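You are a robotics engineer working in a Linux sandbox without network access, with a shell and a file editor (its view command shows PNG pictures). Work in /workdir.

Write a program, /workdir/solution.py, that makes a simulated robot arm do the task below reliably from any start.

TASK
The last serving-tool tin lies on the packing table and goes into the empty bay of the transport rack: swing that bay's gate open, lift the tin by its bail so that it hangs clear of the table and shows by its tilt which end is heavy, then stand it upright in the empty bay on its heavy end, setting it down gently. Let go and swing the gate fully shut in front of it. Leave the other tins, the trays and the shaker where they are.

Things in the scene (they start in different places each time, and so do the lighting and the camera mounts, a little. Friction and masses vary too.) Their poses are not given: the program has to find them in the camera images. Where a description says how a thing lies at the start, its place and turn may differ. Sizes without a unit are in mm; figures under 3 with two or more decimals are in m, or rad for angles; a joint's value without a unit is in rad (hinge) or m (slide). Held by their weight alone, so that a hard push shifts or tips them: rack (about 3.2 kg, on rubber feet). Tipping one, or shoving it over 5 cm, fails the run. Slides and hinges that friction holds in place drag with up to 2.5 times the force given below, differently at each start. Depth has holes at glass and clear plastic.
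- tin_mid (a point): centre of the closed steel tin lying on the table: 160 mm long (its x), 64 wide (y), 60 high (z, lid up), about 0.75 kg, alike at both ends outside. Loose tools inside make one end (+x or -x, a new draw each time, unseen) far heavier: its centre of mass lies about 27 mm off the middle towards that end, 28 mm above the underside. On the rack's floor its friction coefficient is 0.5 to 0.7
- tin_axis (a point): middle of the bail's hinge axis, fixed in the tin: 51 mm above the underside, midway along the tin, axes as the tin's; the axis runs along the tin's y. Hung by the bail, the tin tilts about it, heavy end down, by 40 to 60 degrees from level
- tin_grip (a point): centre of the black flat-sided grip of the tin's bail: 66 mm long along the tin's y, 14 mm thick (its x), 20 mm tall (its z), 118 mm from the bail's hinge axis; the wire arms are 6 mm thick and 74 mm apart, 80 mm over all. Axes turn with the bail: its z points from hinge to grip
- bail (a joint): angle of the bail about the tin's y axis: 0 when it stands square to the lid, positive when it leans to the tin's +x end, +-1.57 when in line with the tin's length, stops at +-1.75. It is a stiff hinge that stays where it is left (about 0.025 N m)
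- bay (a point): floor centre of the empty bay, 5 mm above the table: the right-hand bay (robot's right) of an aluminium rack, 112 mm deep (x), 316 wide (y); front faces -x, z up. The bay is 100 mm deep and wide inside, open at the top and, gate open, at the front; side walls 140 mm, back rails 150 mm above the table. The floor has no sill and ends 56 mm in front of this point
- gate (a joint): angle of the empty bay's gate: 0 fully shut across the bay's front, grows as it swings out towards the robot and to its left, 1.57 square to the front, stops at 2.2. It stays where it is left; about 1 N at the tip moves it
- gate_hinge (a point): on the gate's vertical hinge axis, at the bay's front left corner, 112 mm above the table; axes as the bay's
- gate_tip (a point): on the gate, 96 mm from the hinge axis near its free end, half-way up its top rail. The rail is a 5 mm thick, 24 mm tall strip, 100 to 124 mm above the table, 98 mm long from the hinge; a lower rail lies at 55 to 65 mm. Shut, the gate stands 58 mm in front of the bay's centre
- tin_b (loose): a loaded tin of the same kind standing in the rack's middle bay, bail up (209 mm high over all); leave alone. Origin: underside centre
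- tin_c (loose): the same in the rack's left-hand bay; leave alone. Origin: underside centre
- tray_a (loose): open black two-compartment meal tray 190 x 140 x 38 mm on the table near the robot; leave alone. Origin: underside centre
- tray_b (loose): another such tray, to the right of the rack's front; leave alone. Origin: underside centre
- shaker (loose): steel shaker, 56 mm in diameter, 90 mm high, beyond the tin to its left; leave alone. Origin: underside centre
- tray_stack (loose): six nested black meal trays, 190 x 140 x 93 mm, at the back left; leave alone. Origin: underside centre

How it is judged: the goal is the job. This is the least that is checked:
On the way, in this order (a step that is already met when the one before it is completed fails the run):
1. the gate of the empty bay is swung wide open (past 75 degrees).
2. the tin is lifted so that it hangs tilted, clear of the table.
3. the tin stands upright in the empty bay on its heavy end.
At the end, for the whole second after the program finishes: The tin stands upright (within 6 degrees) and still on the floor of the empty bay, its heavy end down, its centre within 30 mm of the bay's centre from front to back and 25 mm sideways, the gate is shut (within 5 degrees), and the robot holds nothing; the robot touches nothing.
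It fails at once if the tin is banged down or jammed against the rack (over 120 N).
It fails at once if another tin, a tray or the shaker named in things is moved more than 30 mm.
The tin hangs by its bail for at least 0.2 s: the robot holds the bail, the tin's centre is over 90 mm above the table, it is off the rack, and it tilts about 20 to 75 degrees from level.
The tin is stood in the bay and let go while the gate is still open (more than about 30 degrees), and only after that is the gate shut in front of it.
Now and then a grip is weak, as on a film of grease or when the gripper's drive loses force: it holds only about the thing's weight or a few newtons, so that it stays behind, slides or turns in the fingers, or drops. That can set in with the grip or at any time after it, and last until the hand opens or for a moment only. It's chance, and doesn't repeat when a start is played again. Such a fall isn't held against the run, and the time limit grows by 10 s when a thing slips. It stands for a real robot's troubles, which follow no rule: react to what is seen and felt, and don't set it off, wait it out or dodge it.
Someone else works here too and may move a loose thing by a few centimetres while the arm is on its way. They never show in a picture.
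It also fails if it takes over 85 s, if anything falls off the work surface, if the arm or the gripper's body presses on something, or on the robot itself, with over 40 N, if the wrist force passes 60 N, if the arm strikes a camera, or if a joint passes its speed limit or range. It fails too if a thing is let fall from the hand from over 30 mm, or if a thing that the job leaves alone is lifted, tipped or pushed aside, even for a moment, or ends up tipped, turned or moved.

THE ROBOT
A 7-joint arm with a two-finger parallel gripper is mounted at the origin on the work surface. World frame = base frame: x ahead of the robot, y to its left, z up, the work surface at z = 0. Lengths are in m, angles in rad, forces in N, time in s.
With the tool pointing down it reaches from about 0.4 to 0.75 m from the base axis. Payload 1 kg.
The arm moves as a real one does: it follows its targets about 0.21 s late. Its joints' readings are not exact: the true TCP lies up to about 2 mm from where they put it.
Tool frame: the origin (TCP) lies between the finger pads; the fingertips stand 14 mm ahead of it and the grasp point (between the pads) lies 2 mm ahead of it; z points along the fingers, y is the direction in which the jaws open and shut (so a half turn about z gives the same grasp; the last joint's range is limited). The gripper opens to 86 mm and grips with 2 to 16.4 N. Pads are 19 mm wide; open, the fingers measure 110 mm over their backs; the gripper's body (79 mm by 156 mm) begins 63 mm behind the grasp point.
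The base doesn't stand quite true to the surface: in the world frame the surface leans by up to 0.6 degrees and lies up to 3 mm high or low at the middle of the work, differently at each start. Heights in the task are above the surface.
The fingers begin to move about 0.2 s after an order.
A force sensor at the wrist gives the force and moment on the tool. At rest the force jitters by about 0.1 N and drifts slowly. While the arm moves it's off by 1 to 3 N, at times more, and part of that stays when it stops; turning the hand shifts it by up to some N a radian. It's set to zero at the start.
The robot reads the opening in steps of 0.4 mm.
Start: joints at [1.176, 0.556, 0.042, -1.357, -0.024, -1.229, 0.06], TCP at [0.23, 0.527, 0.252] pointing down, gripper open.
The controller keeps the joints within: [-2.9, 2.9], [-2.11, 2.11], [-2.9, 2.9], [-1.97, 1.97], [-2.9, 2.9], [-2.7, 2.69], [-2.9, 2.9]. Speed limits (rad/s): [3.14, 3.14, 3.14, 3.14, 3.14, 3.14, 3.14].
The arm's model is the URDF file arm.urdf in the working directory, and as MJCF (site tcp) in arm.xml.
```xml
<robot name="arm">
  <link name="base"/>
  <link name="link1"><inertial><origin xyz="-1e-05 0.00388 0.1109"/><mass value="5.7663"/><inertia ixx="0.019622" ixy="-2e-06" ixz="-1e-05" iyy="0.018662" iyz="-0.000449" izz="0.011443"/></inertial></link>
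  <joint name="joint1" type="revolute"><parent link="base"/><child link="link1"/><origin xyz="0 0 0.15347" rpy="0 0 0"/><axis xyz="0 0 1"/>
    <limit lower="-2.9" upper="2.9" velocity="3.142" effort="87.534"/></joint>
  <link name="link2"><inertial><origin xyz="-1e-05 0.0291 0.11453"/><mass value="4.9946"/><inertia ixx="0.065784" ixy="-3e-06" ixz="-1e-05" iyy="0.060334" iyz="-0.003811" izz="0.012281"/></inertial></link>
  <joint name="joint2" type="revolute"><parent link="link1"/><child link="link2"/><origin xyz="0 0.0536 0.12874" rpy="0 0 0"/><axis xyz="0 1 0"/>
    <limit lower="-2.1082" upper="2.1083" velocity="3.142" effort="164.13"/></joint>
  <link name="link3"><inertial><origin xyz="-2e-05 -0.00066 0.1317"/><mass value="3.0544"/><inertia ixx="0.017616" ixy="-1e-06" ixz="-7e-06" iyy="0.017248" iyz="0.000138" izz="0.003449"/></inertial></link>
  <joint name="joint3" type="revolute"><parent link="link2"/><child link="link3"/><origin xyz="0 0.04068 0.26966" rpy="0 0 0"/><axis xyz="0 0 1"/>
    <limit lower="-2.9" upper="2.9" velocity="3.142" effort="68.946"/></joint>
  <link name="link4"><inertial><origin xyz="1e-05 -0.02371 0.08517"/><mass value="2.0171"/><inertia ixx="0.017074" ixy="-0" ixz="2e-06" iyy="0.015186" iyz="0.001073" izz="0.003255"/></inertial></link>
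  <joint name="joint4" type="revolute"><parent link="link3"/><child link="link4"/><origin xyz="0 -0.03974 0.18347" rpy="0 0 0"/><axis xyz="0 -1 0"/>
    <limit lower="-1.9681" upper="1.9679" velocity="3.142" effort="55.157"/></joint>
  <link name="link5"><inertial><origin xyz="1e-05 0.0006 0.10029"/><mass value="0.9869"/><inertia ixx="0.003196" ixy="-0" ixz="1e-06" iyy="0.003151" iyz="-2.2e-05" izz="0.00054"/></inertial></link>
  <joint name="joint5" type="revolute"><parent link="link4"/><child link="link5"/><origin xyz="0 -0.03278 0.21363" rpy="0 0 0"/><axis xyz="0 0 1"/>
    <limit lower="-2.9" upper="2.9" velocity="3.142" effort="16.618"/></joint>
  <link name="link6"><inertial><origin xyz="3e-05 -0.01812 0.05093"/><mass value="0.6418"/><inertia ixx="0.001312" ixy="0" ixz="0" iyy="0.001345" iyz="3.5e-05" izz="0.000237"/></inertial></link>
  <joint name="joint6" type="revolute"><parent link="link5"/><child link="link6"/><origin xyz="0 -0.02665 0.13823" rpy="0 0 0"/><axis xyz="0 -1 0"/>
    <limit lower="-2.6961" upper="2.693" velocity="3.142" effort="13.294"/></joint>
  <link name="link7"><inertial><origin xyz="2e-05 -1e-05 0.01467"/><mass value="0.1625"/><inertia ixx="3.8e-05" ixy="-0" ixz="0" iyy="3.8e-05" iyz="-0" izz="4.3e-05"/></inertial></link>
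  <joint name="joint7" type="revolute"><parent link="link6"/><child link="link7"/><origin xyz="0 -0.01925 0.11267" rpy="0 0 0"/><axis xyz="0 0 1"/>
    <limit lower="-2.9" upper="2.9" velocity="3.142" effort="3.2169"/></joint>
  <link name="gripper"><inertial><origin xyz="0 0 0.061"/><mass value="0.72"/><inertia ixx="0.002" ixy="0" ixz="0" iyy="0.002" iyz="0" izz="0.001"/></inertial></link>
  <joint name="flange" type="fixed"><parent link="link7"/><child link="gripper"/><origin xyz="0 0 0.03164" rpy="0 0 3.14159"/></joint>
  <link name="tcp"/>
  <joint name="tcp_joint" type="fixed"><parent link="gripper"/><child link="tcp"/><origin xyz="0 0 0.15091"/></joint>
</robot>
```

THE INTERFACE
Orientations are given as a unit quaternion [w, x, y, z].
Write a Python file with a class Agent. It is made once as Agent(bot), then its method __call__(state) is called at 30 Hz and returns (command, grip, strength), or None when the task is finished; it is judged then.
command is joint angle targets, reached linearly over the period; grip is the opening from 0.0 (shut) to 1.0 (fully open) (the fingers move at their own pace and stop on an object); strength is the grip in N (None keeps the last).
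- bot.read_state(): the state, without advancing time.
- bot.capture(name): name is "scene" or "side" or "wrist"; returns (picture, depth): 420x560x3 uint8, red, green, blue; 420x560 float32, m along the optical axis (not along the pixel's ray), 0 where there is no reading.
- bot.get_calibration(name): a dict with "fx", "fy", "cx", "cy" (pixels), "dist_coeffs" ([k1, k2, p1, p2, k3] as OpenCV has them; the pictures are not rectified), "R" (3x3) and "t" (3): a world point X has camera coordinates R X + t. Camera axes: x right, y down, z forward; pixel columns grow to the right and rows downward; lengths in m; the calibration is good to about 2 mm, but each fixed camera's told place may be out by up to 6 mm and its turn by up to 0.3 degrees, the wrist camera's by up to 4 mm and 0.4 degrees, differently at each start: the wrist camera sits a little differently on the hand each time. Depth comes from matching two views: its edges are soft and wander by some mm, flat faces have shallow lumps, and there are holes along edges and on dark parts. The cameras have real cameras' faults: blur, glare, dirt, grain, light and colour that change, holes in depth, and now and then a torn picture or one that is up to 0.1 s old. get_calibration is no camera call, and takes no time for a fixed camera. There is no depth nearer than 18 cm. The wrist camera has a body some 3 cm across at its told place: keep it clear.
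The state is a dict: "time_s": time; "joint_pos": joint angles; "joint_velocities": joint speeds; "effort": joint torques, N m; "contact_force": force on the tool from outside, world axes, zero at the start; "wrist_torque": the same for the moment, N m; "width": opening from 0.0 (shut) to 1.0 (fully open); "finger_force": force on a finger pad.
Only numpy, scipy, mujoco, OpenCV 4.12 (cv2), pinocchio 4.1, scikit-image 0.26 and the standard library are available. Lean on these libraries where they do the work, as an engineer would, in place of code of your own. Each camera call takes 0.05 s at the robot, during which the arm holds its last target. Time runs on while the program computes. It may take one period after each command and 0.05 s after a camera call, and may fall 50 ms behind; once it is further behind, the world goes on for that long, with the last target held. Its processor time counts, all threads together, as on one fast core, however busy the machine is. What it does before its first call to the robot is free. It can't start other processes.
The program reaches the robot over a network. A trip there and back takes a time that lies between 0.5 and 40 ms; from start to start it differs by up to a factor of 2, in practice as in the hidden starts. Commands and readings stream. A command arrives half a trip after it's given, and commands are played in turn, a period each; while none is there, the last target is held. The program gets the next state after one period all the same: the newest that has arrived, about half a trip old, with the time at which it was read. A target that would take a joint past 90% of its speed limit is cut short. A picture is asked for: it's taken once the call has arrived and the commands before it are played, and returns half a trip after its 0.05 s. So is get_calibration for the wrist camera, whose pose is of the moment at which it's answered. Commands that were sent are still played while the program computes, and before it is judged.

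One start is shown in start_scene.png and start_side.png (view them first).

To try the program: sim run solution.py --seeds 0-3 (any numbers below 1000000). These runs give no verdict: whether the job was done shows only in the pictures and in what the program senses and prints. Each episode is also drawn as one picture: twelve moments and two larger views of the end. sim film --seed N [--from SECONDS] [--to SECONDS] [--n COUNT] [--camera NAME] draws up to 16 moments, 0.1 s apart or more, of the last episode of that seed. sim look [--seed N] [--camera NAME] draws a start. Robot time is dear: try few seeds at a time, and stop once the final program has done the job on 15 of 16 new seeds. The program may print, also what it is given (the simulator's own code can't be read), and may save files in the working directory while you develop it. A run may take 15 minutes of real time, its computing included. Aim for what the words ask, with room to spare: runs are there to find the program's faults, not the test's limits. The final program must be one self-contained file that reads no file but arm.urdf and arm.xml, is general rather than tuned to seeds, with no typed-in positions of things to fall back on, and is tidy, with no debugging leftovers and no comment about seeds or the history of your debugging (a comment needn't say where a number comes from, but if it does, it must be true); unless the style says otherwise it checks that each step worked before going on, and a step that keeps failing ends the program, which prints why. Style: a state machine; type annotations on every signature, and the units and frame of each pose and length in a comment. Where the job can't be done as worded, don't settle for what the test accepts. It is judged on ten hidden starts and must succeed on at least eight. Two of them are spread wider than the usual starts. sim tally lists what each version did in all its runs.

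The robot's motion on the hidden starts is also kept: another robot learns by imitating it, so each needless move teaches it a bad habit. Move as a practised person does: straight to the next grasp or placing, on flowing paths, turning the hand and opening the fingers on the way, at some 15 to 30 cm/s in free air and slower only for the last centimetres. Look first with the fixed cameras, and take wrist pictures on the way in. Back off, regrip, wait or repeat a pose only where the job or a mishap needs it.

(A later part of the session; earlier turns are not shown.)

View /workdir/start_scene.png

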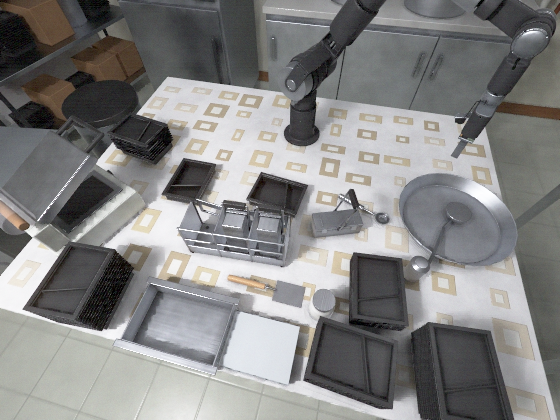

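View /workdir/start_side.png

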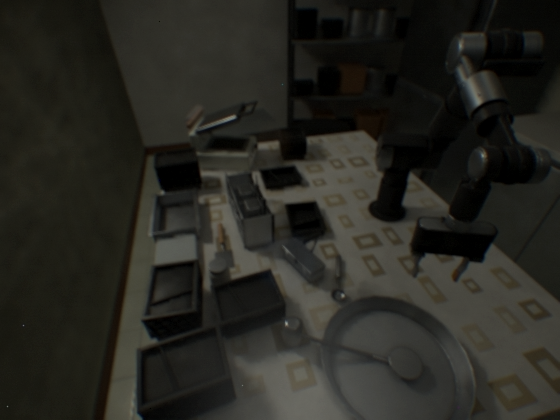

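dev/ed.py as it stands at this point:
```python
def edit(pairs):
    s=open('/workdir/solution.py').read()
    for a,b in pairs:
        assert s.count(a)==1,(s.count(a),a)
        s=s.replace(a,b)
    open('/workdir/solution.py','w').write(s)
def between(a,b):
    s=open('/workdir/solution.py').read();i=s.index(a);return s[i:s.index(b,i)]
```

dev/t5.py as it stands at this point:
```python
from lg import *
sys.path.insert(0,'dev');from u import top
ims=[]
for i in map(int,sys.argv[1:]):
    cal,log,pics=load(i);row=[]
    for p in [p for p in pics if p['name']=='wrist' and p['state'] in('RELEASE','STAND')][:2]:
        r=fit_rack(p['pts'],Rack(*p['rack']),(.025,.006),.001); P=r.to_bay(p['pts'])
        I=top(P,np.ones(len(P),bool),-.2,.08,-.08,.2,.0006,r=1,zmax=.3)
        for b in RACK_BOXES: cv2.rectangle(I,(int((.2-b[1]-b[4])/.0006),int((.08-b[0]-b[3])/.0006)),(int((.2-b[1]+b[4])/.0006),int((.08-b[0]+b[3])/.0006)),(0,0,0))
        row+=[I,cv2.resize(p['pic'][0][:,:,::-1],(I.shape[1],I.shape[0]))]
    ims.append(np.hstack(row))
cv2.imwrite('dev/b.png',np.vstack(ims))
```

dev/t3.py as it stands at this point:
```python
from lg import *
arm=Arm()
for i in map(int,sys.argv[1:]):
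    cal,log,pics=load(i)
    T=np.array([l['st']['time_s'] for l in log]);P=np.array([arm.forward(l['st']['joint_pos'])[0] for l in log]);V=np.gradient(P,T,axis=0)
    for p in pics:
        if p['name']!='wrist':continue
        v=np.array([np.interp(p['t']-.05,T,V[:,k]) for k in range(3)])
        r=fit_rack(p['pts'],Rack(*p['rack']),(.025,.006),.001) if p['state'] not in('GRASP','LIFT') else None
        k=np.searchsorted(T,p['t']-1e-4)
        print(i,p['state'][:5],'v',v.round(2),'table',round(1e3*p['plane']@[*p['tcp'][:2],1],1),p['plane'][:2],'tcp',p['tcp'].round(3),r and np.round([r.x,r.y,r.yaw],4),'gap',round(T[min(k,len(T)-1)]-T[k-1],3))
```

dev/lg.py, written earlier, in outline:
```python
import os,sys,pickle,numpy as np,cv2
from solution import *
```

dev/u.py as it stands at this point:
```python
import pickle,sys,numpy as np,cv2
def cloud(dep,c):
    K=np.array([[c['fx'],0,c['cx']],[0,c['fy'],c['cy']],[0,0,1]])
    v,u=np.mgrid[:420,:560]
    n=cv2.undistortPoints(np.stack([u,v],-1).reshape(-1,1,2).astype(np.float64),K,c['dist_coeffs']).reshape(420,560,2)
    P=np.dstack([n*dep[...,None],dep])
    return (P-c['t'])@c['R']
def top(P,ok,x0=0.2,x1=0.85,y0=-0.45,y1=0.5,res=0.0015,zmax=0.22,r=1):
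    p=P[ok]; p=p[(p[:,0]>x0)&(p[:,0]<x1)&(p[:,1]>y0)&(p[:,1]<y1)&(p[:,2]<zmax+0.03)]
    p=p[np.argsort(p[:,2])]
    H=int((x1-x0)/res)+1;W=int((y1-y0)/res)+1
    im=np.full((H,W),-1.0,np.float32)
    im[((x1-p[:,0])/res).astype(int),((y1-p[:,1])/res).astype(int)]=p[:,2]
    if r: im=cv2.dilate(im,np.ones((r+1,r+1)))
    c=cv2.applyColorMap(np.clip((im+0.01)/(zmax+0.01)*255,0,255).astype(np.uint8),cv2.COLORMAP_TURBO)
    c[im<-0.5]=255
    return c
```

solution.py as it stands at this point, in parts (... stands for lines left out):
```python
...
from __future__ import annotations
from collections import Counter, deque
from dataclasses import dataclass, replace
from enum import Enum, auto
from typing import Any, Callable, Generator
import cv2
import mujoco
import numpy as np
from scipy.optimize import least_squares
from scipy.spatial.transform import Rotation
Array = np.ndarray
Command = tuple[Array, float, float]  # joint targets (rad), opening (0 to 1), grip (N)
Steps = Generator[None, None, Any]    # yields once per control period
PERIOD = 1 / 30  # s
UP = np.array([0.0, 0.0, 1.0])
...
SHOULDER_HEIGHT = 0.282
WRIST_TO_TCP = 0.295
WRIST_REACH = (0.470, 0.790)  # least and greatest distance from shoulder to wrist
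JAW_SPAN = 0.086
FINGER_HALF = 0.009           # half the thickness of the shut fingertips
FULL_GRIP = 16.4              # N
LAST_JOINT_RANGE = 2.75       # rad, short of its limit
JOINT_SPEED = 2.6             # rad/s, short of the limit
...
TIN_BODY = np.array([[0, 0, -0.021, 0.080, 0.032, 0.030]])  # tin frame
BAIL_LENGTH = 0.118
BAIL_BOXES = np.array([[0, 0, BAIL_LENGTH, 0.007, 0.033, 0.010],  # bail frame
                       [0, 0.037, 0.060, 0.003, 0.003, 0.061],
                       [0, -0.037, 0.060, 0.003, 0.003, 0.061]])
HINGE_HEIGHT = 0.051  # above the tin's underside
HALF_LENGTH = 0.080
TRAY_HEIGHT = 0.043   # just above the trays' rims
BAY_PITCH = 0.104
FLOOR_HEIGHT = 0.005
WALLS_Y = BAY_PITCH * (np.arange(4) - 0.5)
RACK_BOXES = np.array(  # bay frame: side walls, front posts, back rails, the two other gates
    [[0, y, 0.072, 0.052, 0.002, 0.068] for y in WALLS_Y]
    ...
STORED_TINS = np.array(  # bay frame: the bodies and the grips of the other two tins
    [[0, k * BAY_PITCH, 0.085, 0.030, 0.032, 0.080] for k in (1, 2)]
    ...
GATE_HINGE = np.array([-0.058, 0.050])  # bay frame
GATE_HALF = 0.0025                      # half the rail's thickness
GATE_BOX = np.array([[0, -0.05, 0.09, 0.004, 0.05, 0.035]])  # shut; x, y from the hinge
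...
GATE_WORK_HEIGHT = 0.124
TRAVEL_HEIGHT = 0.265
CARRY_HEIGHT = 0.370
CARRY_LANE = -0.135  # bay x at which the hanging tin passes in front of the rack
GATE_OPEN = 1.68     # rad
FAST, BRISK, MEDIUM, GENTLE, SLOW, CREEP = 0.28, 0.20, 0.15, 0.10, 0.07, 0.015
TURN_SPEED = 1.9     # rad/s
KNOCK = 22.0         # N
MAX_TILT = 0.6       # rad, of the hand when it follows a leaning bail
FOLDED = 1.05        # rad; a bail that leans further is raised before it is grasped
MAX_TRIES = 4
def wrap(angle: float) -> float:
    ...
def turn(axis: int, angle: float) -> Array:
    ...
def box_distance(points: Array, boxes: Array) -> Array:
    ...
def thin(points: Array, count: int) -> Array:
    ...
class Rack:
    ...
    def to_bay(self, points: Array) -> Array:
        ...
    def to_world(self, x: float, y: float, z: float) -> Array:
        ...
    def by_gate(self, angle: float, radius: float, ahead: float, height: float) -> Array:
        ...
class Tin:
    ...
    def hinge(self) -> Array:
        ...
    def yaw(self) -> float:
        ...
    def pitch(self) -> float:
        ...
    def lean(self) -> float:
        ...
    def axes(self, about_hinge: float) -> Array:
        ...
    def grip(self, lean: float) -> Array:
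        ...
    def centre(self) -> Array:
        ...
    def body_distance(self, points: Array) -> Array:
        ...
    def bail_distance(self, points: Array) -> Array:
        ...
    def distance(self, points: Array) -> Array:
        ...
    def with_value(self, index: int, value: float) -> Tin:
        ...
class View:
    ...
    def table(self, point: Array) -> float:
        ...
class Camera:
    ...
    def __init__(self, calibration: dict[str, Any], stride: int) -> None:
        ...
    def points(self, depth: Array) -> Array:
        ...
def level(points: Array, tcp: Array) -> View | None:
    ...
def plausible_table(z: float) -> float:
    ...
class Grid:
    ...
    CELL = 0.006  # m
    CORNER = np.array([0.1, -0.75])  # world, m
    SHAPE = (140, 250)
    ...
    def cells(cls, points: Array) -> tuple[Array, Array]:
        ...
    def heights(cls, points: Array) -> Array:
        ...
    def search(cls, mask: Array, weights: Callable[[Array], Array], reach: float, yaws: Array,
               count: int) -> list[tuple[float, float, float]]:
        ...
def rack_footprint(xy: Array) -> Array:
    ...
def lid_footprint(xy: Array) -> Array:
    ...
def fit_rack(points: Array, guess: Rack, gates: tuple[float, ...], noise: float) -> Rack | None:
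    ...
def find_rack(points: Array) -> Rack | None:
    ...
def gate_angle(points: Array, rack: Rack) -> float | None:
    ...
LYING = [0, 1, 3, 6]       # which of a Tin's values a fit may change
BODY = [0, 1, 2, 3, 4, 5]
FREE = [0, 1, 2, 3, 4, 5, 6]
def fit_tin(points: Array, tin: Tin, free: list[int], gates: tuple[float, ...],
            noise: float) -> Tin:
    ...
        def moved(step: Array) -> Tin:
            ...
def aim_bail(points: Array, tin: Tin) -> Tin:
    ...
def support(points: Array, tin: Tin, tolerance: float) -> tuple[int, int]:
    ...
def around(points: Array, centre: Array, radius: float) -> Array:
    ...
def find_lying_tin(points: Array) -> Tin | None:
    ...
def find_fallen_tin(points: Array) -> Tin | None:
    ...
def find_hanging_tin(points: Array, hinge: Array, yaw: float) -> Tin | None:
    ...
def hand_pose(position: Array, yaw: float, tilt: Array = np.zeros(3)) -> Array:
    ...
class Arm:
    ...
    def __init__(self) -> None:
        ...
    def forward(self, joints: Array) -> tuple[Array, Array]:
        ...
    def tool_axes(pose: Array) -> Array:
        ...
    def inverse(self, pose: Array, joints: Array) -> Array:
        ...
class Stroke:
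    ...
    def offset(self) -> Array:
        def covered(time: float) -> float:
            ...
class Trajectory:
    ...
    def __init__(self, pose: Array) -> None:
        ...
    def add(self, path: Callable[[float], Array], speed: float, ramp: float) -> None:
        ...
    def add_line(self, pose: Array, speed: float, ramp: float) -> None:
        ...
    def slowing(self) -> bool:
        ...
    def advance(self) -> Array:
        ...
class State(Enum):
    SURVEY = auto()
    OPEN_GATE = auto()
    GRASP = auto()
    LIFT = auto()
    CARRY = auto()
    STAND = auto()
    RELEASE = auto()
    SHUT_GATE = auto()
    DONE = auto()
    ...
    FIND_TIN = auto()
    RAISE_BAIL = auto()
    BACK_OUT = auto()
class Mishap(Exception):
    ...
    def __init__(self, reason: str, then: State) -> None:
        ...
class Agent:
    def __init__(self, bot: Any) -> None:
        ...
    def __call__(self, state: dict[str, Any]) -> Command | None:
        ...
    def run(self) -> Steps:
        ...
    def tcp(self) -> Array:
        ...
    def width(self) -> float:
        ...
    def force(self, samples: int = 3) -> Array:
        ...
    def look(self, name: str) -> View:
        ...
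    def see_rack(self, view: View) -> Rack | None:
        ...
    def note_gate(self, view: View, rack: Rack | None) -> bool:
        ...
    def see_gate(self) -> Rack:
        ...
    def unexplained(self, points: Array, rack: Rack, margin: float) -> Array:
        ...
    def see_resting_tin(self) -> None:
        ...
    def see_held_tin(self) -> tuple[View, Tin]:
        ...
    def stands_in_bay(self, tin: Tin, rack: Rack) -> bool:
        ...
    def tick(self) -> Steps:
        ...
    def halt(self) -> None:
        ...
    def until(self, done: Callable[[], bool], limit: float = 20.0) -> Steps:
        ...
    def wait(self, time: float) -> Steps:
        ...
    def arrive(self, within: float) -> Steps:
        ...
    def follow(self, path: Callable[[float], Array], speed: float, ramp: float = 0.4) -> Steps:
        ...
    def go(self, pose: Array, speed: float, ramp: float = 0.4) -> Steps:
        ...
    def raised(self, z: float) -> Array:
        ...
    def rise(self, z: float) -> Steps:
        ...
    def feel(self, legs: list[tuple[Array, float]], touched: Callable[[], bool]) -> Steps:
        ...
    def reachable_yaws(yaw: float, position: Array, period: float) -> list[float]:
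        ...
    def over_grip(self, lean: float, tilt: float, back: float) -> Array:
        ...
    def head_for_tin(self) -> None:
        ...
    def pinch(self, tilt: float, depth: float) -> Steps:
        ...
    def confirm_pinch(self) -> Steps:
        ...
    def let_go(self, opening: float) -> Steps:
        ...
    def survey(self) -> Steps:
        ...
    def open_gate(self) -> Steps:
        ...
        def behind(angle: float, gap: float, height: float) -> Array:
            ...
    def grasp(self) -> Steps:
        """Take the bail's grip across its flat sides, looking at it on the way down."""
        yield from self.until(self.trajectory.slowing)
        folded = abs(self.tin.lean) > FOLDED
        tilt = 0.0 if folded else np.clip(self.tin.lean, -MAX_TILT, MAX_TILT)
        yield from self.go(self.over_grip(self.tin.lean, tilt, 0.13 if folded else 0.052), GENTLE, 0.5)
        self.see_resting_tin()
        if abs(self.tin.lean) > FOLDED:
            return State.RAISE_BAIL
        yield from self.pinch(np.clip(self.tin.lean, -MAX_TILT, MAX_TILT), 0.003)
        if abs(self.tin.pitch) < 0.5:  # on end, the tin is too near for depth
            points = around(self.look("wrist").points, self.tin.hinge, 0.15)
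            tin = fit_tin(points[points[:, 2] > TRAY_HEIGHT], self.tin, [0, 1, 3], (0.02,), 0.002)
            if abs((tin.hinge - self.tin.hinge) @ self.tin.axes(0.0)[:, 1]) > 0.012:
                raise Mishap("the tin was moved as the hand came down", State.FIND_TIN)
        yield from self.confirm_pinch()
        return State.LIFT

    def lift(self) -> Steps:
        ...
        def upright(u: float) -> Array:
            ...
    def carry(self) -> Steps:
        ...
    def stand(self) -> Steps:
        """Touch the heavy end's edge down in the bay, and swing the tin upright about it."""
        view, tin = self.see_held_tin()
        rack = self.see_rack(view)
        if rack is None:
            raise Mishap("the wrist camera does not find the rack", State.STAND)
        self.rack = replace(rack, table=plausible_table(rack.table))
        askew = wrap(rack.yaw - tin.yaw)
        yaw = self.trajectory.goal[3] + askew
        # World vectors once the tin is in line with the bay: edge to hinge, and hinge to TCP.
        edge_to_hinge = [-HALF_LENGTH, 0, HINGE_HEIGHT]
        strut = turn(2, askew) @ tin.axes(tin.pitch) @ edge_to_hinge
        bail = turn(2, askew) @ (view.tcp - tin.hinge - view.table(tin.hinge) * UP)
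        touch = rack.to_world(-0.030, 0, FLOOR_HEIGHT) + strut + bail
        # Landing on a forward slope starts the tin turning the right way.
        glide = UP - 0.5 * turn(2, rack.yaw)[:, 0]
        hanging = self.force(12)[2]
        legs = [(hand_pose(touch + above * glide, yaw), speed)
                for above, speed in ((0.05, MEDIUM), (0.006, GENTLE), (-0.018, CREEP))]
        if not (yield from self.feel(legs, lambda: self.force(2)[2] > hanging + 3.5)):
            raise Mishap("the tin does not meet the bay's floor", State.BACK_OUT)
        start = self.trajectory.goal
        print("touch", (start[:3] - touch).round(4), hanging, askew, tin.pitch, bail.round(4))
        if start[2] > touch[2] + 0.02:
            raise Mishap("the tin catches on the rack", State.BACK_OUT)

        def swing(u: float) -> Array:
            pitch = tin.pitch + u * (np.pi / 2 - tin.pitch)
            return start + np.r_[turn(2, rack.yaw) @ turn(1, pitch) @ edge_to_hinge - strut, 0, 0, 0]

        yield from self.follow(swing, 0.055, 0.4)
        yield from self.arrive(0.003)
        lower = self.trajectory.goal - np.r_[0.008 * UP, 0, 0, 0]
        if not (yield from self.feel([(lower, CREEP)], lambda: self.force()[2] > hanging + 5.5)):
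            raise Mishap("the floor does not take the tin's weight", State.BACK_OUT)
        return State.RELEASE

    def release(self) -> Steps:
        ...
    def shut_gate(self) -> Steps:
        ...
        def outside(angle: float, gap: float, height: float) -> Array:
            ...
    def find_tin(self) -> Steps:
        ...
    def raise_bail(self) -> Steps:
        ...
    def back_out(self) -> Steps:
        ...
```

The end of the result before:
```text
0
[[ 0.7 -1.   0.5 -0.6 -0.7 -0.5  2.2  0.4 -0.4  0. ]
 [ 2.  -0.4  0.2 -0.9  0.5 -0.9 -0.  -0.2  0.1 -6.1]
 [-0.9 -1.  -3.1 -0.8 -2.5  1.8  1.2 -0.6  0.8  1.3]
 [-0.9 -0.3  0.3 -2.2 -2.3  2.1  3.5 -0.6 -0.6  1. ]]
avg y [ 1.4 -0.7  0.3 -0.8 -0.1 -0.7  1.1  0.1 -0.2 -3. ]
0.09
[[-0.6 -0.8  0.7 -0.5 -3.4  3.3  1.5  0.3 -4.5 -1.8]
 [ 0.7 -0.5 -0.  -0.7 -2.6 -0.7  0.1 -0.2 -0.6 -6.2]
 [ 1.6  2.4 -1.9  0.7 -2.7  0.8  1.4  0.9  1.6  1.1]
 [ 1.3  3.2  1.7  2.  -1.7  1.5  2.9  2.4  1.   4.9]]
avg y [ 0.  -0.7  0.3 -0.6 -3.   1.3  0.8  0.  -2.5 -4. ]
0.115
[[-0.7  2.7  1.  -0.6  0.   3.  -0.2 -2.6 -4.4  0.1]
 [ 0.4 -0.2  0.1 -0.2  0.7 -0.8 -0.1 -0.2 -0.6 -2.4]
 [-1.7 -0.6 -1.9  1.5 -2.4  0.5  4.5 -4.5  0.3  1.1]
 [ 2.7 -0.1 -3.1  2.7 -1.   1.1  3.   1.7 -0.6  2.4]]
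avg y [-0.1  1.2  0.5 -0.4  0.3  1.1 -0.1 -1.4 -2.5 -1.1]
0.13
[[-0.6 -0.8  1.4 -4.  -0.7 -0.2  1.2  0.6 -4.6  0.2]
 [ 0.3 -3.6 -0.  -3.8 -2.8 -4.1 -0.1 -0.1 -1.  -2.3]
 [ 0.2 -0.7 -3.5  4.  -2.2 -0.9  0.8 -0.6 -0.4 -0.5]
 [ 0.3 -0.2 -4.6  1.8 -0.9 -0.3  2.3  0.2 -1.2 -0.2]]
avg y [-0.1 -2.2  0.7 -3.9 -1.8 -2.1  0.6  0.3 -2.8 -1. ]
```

```bash
cd /workdir/dev; python - <<'E'
from ed import *
edit([
('''        self.rack = replace(rack, table=plausible_table(rack.table))
        askew''','''        earlier = self.rack
        if np.hypot(rack.x - earlier.x, rack.y - earlier.y) < 0.012:  # unmoved: use both views
            rack = Rack((rack.x + earlier.x) / 2, (rack.y + earlier.y) / 2,
                        (rack.yaw + earlier.yaw) / 2, rack.table)
        self.rack = replace(rack, table=plausible_table(rack.table))
        askew'''),
("MAX_TILT), 0.003)","MAX_TILT), 0.002)"),
])
E
cat > weak.sh <<'E'
#!/bin/bash
# usage: weak.sh seed 'condition'
cd /workdir; cat > dev/inj$1.py <<F
_W=Agent
class Agent(_W):
    weak=0
    def __call__(s,st):
        r=super().__call__(st)
        if r is None: return r
        p=s.tcp(); b=s.rack.to_bay(p) if s.rack else p; n=s.state.name
        if s.weak==0 and s.holding and ($2): s.weak=1; print('  weak at',st['time_s'],b.round(3))
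        if s.weak==1 and s.opening>0.02: s.weak=2
        return (r[0],r[1],2.0) if s.weak==1 else r
F
cat solution.py dev/wrap.py dev/inj$1.py > dev/w$1.py; sim run dev/w$1.py --seeds $1-$1 | grep -v -e SURVEY -e printed; rm dev/w$1.py dev/inj$1.py
E
chmod +x weak.sh; ./weak.sh 10 "n=='LIFT'"; ./weak.sh 11 "n=='LIFT' and p[2]>0.25"; ./weak.sh 12 "n=='CARRY' and b[1]<0.25"
```

```text
seed 10: ran (31.78 s, 0.23 s of it while the program computed)
  peaks (forces smoothed over 0.04 s; joint_speed as a share of its limit): {'wrist_N': 7.14, 'joint_speed': 0.37}
    run 18
      [0.3] OPEN_GATE gate 0.325 [ 0.6073 -0.3323 -0.1033  0.    ] [0.415 0.233 0.051 2.561 0.    0.    0.061]
      [7.2] GRASP gate 1.677 [ 0.6068 -0.3357 -0.105  -0.0031] [0.415 0.233 0.051 2.561 0.    0.    0.061]
      [11.2] LIFT gate 1.677 [ 0.6068 -0.3357 -0.105  -0.0031] [0.421 0.224 0.051 2.566 0.001 0.001 0.112]
      weak at 11.2417 [-0.255  0.544  0.161]
    12.1 s, LIFT: the bail slipped out of the fingers
      [12.1] FIND_TIN gate 1.677 [ 0.6068 -0.3357 -0.105  -0.0031] [0.421 0.224 0.051 2.566 0.001 0.001 0.112]
    found [0.418 0.217 0.051 2.551 0.005 0.002 0.008]
      [13.7] GRASP gate 1.677 [ 0.6068 -0.3357 -0.105  -0.0031] [0.418 0.217 0.051 2.551 0.005 0.002 0.008]
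      [16.2] LIFT gate 1.677 [ 0.6068 -0.3357 -0.105  -0.0031] [ 0.417  0.218  0.051  2.579  0.002  0.003 -0.   ]
      [17.6] CARRY gate 1.677 [ 0.6068 -0.3357 -0.105  -0.0031] [ 0.417  0.218  0.051  2.579  0.002  0.003 -0.   ]
      [20.8] STAND gate 1.677 [ 0.6066 -0.335  -0.1067 -0.0029] [ 0.417  0.218  0.051  2.579  0.002  0.003 -0.   ]
    touch [ 0.0015 -0.0004 -0.0002] -6.4148198360778075 0.004968208743271418 1.0463762986982696 [-0.0034  0.0001  0.1168]
      [24.1] RELEASE gate 1.677 [ 0.6066 -0.335  -0.1067 -0.0029] [ 0.417  0.218  0.051  2.579  0.002  0.003 -0.   ]
    stood [-6.5 -0.  89.9] [ 0.0005 -0.0002  0.0849] (1247, 99) 1354
      [25.1] SHUT_GATE gate 1.726 [ 0.6066 -0.335  -0.1067 -0.0029] [ 0.417  0.218  0.051  2.579  0.002  0.003 -0.   ]
    stop True [-0.0718 -0.0363  0.1207]
    gate 0.16510567156434078
    The tin stands on its heavy end in the bay, and the gate is shut.
      [30.3] DONE gate 0.003 [ 0.6066 -0.335  -0.1067 -0.0029] [ 0.417  0.218  0.051  2.579  0.002  0.003 -0.   ]
seed 10 drawn, picture: /workdir/pics/film_19_10.png
1 run
seed 11: ran (38.63 s, 0.24 s of it while the program computed)
  peaks (forces smoothed over 0.04 s; joint_speed as a share of its limit): {'wrist_N': 9.18, 'joint_speed': 0.6}
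    run 19
      [0.3] OPEN_GATE gate 0.116 [ 0.5481 -0.285  -0.1197  0.    ] [0.524 0.124 0.051 1.835 0.    0.    0.293]
      [7.2] GRASP gate 1.757 [ 0.5487 -0.2818 -0.1892 -0.0036] [0.524 0.124 0.051 1.835 0.    0.    0.293]
      [11.1] LIFT gate 1.757 [ 0.5487 -0.2818 -0.1892 -0.0036] [ 0.519  0.124  0.051  1.835  0.001 -0.001  0.307]
      weak at 12.4917 [-0.107  0.392  0.256]
    12.8 s, LIFT: the bail slipped out of the fingers
      [12.8] FIND_TIN gate 1.757 [ 0.5487 -0.2818 -0.1892 -0.0036] [ 0.519  0.124  0.051  1.835  0.001 -0.001  0.307]
    found [ 0.464  0.195  0.051  2.101 -0.001  0.     1.217]
      [13.9] GRASP gate 1.809 [ 0.5487 -0.2818 -0.1892 -0.0036] [ 0.464  0.195  0.051  2.101 -0.001  0.     1.217]
      [15.3] RAISE_BAIL gate 1.809 [ 0.5487 -0.2818 -0.1892 -0.0036] [0.464 0.194 0.051 2.131 0.004 0.004 1.212]
      [18.9] GRASP gate 1.809 [ 0.5487 -0.2818 -0.1892 -0.0036] [0.464 0.194 0.051 2.131 0.004 0.004 0.8  ]
      [21.9] LIFT gate 1.809 [ 0.5487 -0.2818 -0.1892 -0.0036] [ 0.468  0.191  0.051  2.121 -0.003 -0.002  0.921]
      [24.4] CARRY gate 1.809 [ 0.5487 -0.2818 -0.1892 -0.0036] [ 0.468  0.191  0.051  2.121 -0.003 -0.002  0.921]
      [27.2] STAND gate 1.809 [ 0.5499 -0.2847 -0.1655 -0.0029] [ 0.468  0.191  0.051  2.121 -0.003 -0.002  0.921]
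    touch [ 0.0021  0.0002 -0.0005] -6.741692357199234 0.021476108745552835 1.0025301956696606 [-0.0026 -0.0027  0.1129]
      [30.7] RELEASE gate 1.809 [ 0.5499 -0.2847 -0.1655 -0.0029] [ 0.468  0.191  0.051  2.121 -0.003 -0.002  0.921]
    stood [-7.  -0.  89.7] [-0.0003  0.0019  0.0848] (1035, 123) 1165
      [31.8] SHUT_GATE gate 1.780 [ 0.5499 -0.2847 -0.1655 -0.0029] [ 0.468  0.191  0.051  2.121 -0.003 -0.002  0.921]
    stop True [-0.0723 -0.0336  0.1207]
    gate 0.5571271748816838
    The tin stands on its heavy end in the bay, and the gate is shut.
      [37.1] DONE gate 0.010 [ 0.5499 -0.2847 -0.1655 -0.0029] [ 0.468  0.191  0.051  2.121 -0.003 -0.002  0.921]
seed 11 drawn, picture: /workdir/pics/film_20_11.png
1 run
seed 12: ran (32.12 s, 0.15 s of it while the program computed)
  peaks (forces smoothed over 0.04 s; joint_speed as a share of its limit): {'wrist_N': 10.54, 'joint_speed': 0.75}
    run 20
      [0.3] OPEN_GATE gate 0.222 [ 0.6024 -0.1626 -0.0954  0.    ] [0.458 0.227 0.051 2.702 0.    0.    0.138]
      [6.6] GRASP gate 1.570 [ 0.6034 -0.1683 -0.0961  0.0037] [0.458 0.227 0.051 2.702 0.    0.    0.138]
      [10.0] LIFT gate 1.570 [ 0.6034 -0.1683 -0.0961  0.0037] [0.457 0.221 0.051 2.687 0.006 0.    0.165]
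      [11.6] CARRY gate 1.570 [ 0.6034 -0.1683 -0.0961  0.0037] [0.457 0.221 0.051 2.687 0.006 0.    0.165]
      weak at 12.75 [-0.161  0.244  0.36 ]
    12.9 s, CARRY: the bail slipped out of the fingers
      [12.9] FIND_TIN gate 1.570 [ 0.6034 -0.1683 -0.0961  0.0037] [0.457 0.221 0.051 2.687 0.006 0.    0.165]
    found [ 0.473  0.012  0.084  1.334 -0.011 -1.597 -0.617]
      [13.6] GRASP gate 1.586 [ 0.6034 -0.1683 -0.0961  0.0037] [ 0.473  0.012  0.084  1.334 -0.011 -1.597 -0.617]
      [16.6] LIFT gate 1.586 [ 0.6034 -0.1683 -0.0961  0.0037] [ 0.474  0.014  0.084  1.329 -0.002 -1.574 -0.625]
      [19.0] CARRY gate 1.586 [ 0.6034 -0.1683 -0.0961  0.0037] [ 0.474  0.014  0.084  1.329 -0.002 -1.574 -0.625]
      [20.9] STAND gate 1.586 [ 0.6023 -0.1665 -0.0963  0.0005] [ 0.474  0.014  0.084  1.329 -0.002 -1.574 -0.625]
    touch [-0.0021 -0.0002  0.0044] -6.640086888639355 0.004792074757189901 0.8259836291696954 [ 0.0009 -0.002   0.1149]
      [24.6] RELEASE gate 1.586 [ 0.6023 -0.1665 -0.0963  0.0005] [ 0.474  0.014  0.084  1.329 -0.002 -1.574 -0.625]
    stood [-3.  -0.3 89.9] [ 0.0014 -0.0037  0.0847] (1120, 8) 1129
      [25.5] SHUT_GATE gate 1.593 [ 0.6023 -0.1665 -0.0963  0.0005] [ 0.474  0.014  0.084  1.329 -0.002 -1.574 -0.625]
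    stop True [-0.0737 -0.0334  0.124 ]
    gate -0.3563698162092547
    The tin stands on its heavy end in the bay, and the gate is shut.
      [30.7] DONE gate -0.006 [ 0.6023 -0.1665 -0.0963  0.0005] [ 0.474  0.014  0.084  1.329 -0.002 -1.574 -0.625]
seed 12 drawn, picture: /workdir/pics/film_21_12.png
1 run
```

```bash
cd /workdir; sim film --seed 12 --from 12.4 --to 19 --n 16 --camera side; sim film --seed 11 --from 12.2 --to 24 --n 16 --camera scene; python dev/t5.py 19; python dev/t3.py 19; python dev/lg.py 19; sim tally
```

View /workdir/dev/a.png

```text
picture: /workdir/pics/part_0_12.png
picture: /workdir/pics/part_1_11.png
19 OPEN_ v [ 0.03 -0.02 -0.09] table -3.4 [-0.0045  0.0012] tcp [ 0.505 -0.305  0.232] [ 0.5487 -0.2818 -0.1892] gap 0.125
19 OPEN_ v [ 0.   -0.    0.17] table -3.7 [ 0.0012 -0.0017] tcp [ 0.424 -0.213  0.213] [ 0.5477 -0.2813 -0.1624] gap 0.125
19 GRASP v [ 0.02 -0.02 -0.09] table -5.5 [ 0.0039 -0.0111] tcp [0.508 0.183 0.258] None gap 0.133
19 GRASP v [ 0.01 -0.01 -0.03] table -4.1 [ 0.0031 -0.0117] tcp [0.509 0.158 0.159] None gap 0.133
19 LIFT v [ 0.01 -0.01  0.15] table 0.3 [ 0.002 -0.01 ] tcp [0.517 0.123 0.248] None gap 0.125
19 FIND_ v [0.   0.   0.01] table -4.7 [ 0.0015 -0.0101] tcp [0.519 0.123 0.289] [ 0.5469 -0.2875 -0.1401] gap 0.2
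19 GRASP v [-0.08  0.11 -0.07] table -5.6 [ 0.003  -0.0066] tcp [0.418 0.276 0.261] None gap 0.125
19 GRASP v [-0.02  0.03 -0.1 ] table -5.9 [ 0.0091 -0.0147] tcp [0.411 0.281 0.218] None gap 0.133
19 GRASP v [ 0.   -0.01 -0.03] table -3.9 [ 0.0097 -0.0102] tcp [0.419 0.271 0.12 ] None gap 0.133
19 LIFT v [0.01 0.   0.15] table -5.2 [ 0.0021 -0.0107] tcp [0.466 0.188 0.251] None gap 0.125
19 STAND v [ 0.04 -0.02 -0.05] table -3.6 [ 0.0055 -0.0048] tcp [ 0.443 -0.26   0.349] [ 0.551  -0.2876 -0.1418] gap 0.125
19 RELEA v [-0.   -0.    0.14] table -2.9 [ 0.004  -0.0075] tcp [ 0.567 -0.29   0.243] [ 0.5495 -0.2865 -0.1525] gap 0.125
19 SHUT_ v [-0.02  0.    0.12] table -3.3 [-0.0029 -0.0061] tcp [ 0.453 -0.303  0.213] [ 0.5473 -0.2828 -0.1372] gap 0.0
version 1, dev/cap.py: 6 runs, on seeds 0-5; peak wrist force 1 N, highest fall 0 mm, largest shift of a thing to be left alone 0 mm
version 2, dev/ex.py: 1 runs, on seeds 0; peak wrist force 1 N, highest fall 0 mm, largest shift of a thing to be left alone 0 mm
version 3, dev/w.py: 1 runs, on seeds 0; peak wrist force 8 N, highest fall 1 mm, largest shift of a thing to be left alone 484 mm
version 4, dev/w.py: 4 runs, on seeds 0-3; peak wrist force 10 N, highest fall 1 mm, largest shift of a thing to be left alone 484 mm
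version 5, dev/w.py: 6 runs, on seeds 4-9; peak wrist force 11 N, highest fall 1 mm, largest shift of a thing to be left alone 670 mm
version 6, dev/w10.py: 1 runs, on seeds 10; peak wrist force 7 N, highest fall 1 mm, largest shift of a thing to be left alone 657 mm
version 7, dev/w11.py: 1 runs, on seeds 11; peak wrist force 9 N, highest fall 45 mm, largest shift of a thing to be left alone 479 mm
version 8, dev/w12.py: 1 runs, on seeds 12; peak wrist force 10 N, highest fall 114 mm, largest shift of a thing to be left alone 399 mm
The program as it stands hasn't run.
```

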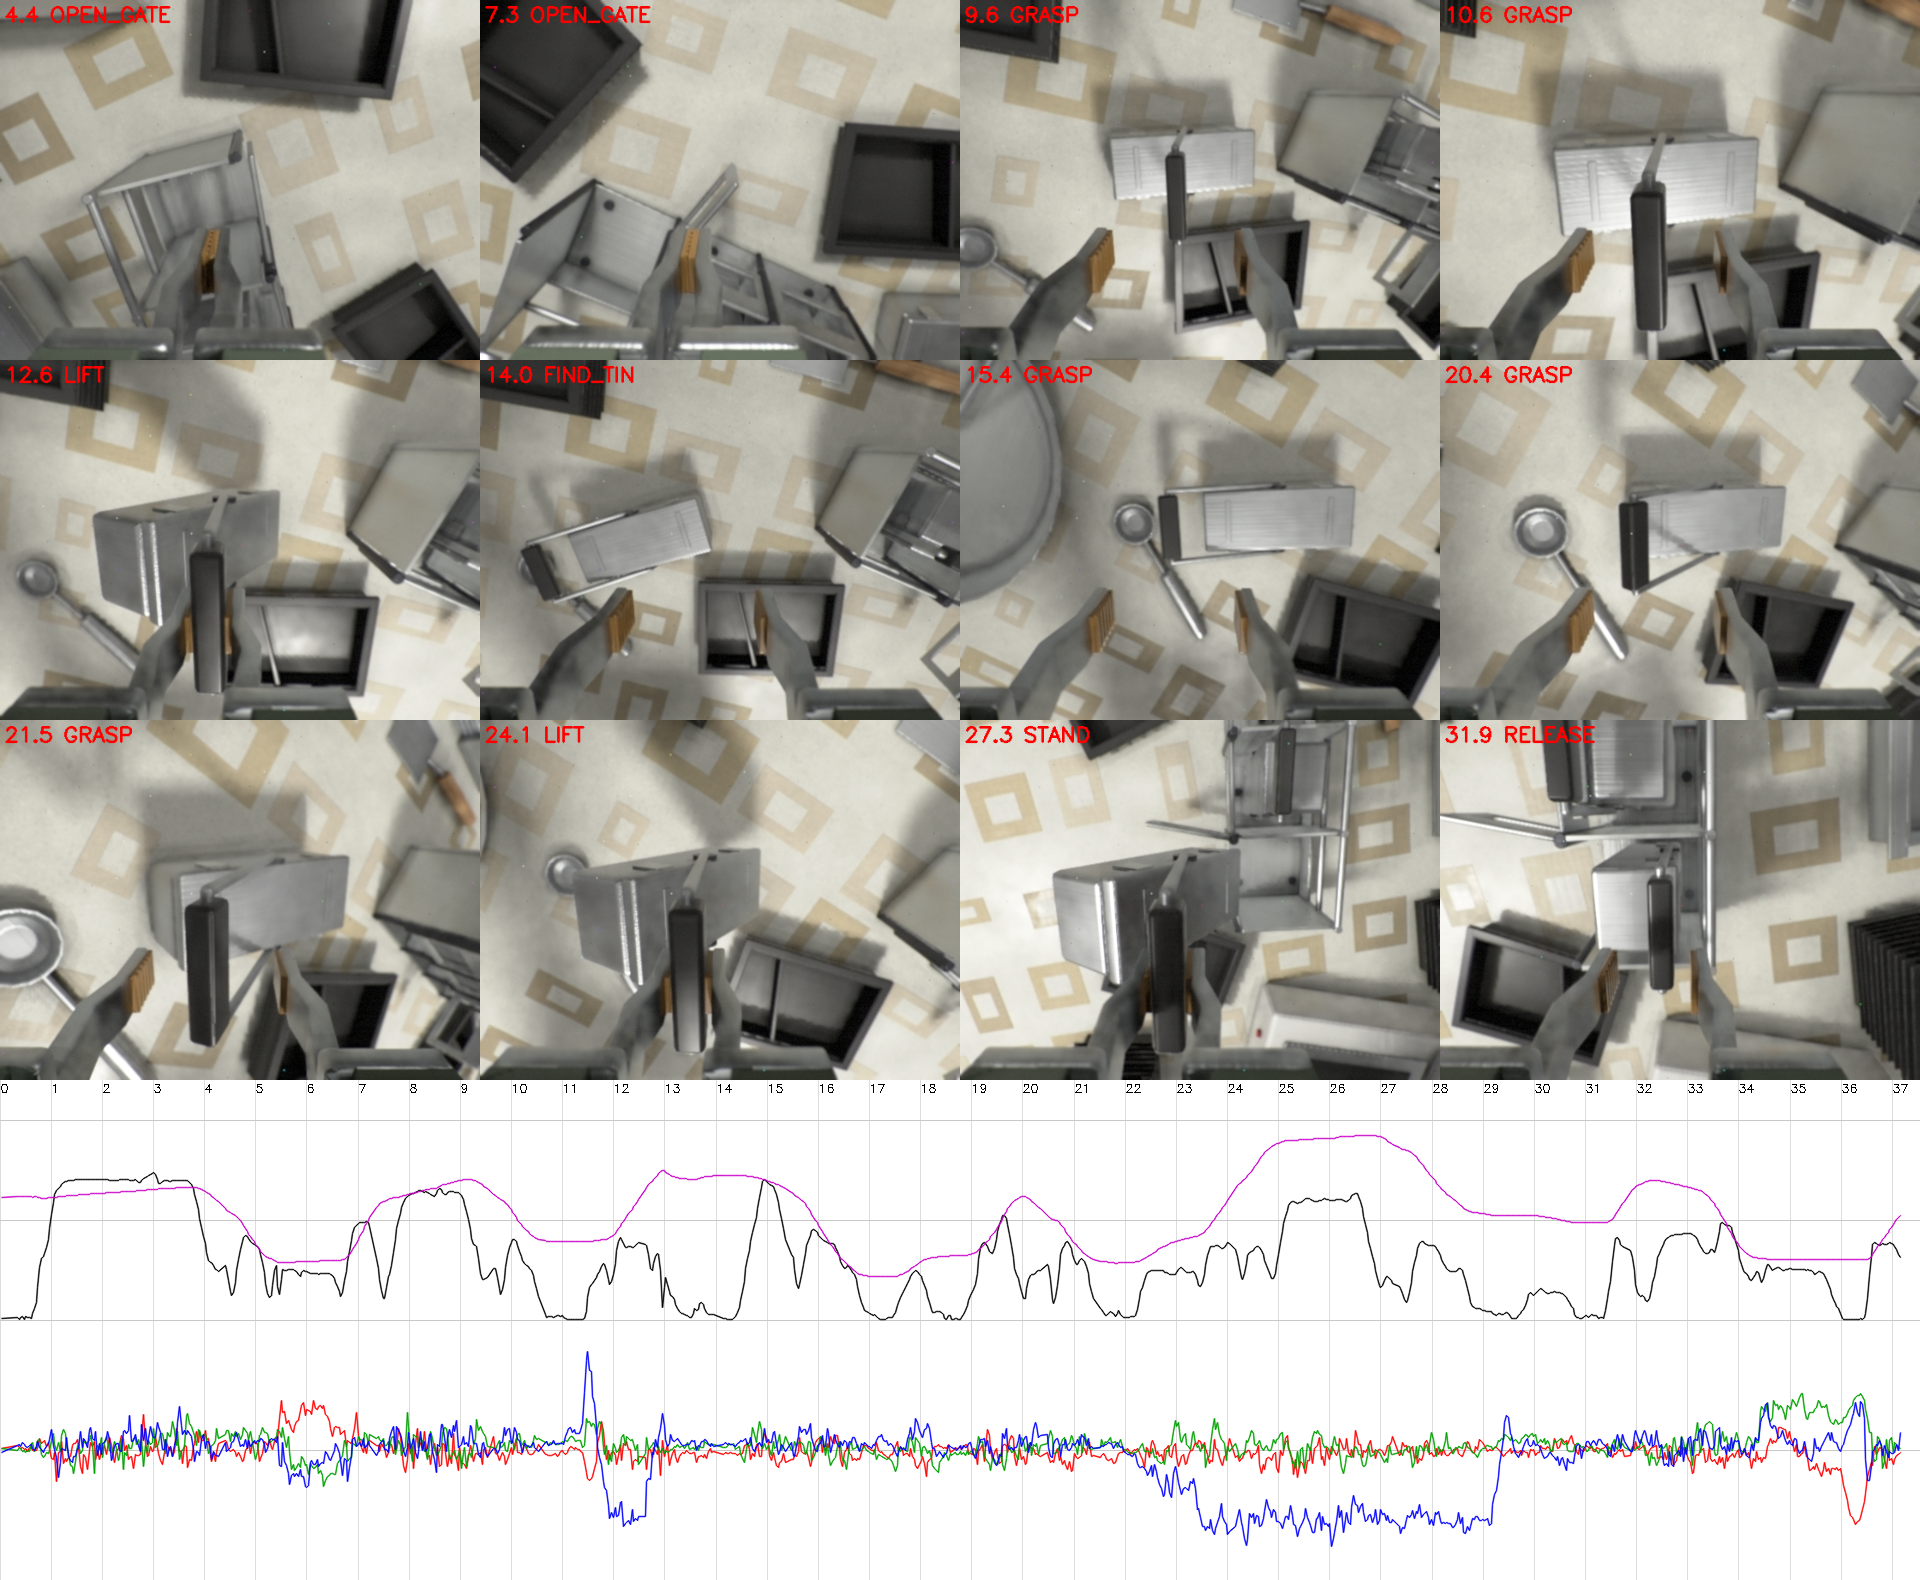

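View /workdir/pics/part_0_12.png

View /workdir/pics/film_19_10.png

```bash
cd /workdir; cat > dev/t7.py <<'E'
from lg import *
sys.path.insert(0,'dev');from u import top
row=[]
for i in map(int,sys.argv[1:]):
    cal,log,pics=load(i)
    p=[p for p in pics if p['name']=='wrist'][0]
    r=Rack(*p['rack'])
    for k in range(3):
        r=fit_rack(p['pts'],r,(.025,.006),.001); print(r)
        if k==0: P=r.to_bay(p['pts'])
    I=top(P,np.ones(len(P),bool),-.15,.08,-.08,.15,.0004,r=1)
    for b in RACK_BOXES: cv2.rectangle(I,(int((.15-b[1]-b[4])/.0004),int((.08-b[0]-b[3])/.0004)),(int((.15-b[1]+b[4])/.0004),int((.08-b[0]+b[3])/.0004)),(0,0,0))
    row.append(I)
cv2.imwrite('dev/b.png',np.hstack(row))
E
python dev/t7.py 19 20 18
```

View /workdir/dev/b.png

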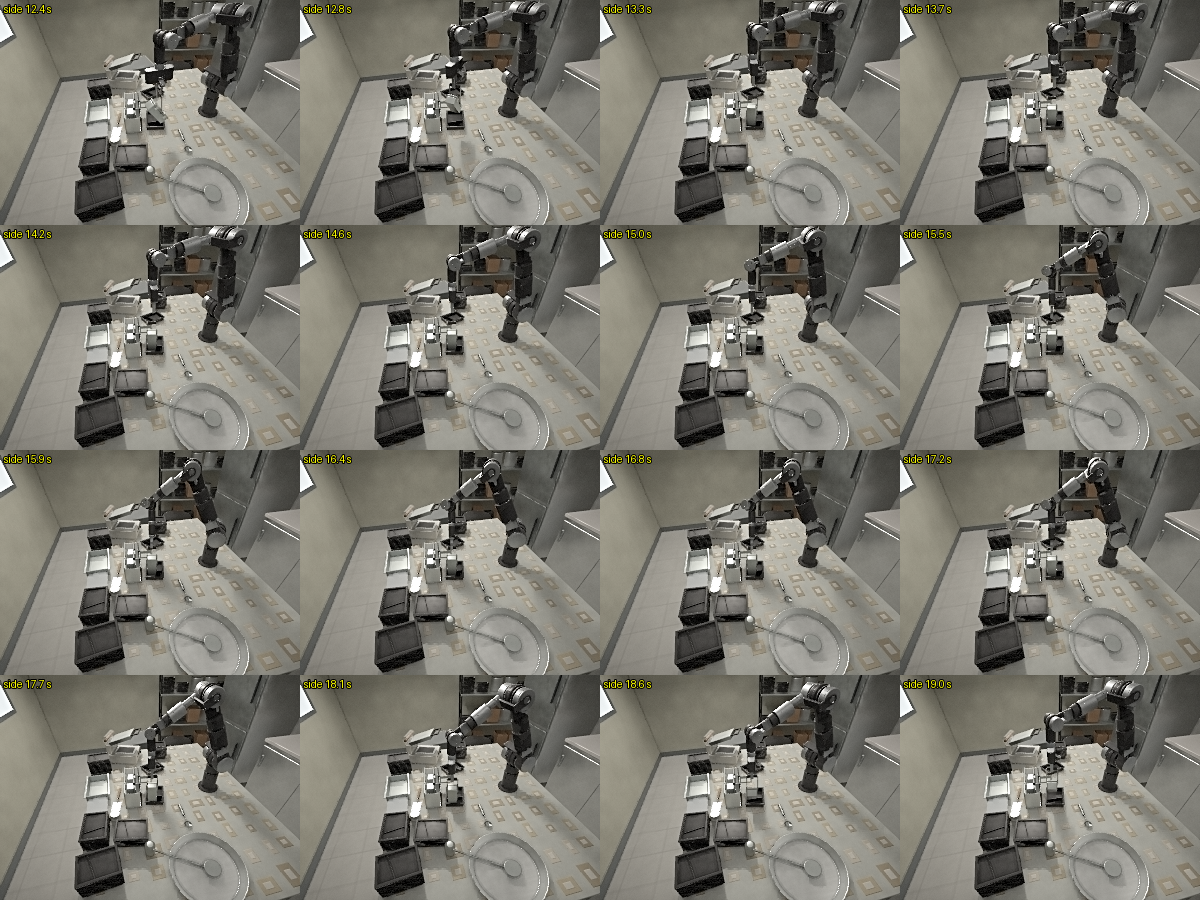

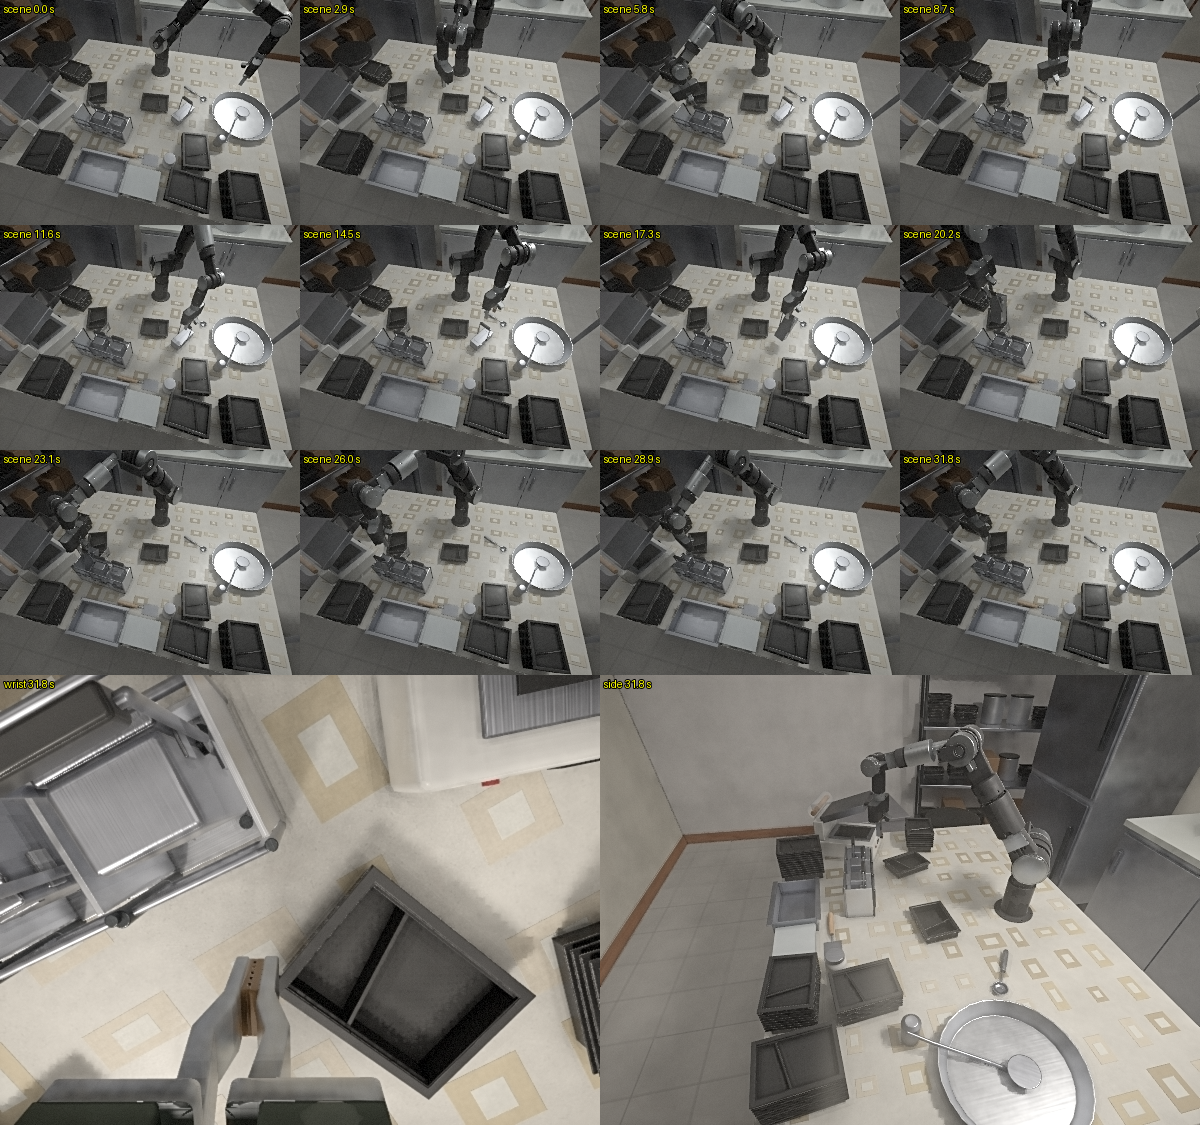

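```text
Rack(x=np.float64(0.5487065044149722), y=np.float64(-0.28181065415367645), yaw=np.float64(-0.18921429728102335), table=0.0)
Rack(x=np.float64(0.5491284077035757), y=np.float64(-0.2818153786679107), yaw=np.float64(-0.1858977396101146), table=0.0)
Rack(x=np.float64(0.5492998287388415), y=np.float64(-0.2819074723749772), yaw=np.float64(-0.18473982854120313), table=0.0)
Rack(x=np.float64(0.6034454947462056), y=np.float64(-0.16827408571770608), yaw=np.float64(-0.0960747606669791), table=0.0)
Rack(x=np.float64(0.6037445965673329), y=np.float64(-0.16842480162894038), yaw=np.float64(-0.0989606281932355), table=0.0)
Rack(x=np.float64(0.6036888722449092), y=np.float64(-0.16843986172572906), yaw=np.float64(-0.09924617120592852), table=0.0)
Rack(x=np.float64(0.6067780556750323), y=np.float64(-0.33573033967140087), yaw=np.float64(-0.10503686815614184), table=0.0)
Rack(x=np.float64(0.606791836495197), y=np.float64(-0.3357925335309041), yaw=np.float64(-0.10826531953314787), table=0.0)
Rack(x=np.float64(0.6067894282443996), y=np.float64(-0.33579594396605417), yaw=np.float64(-0.10829925951126286), table=0.0)
```

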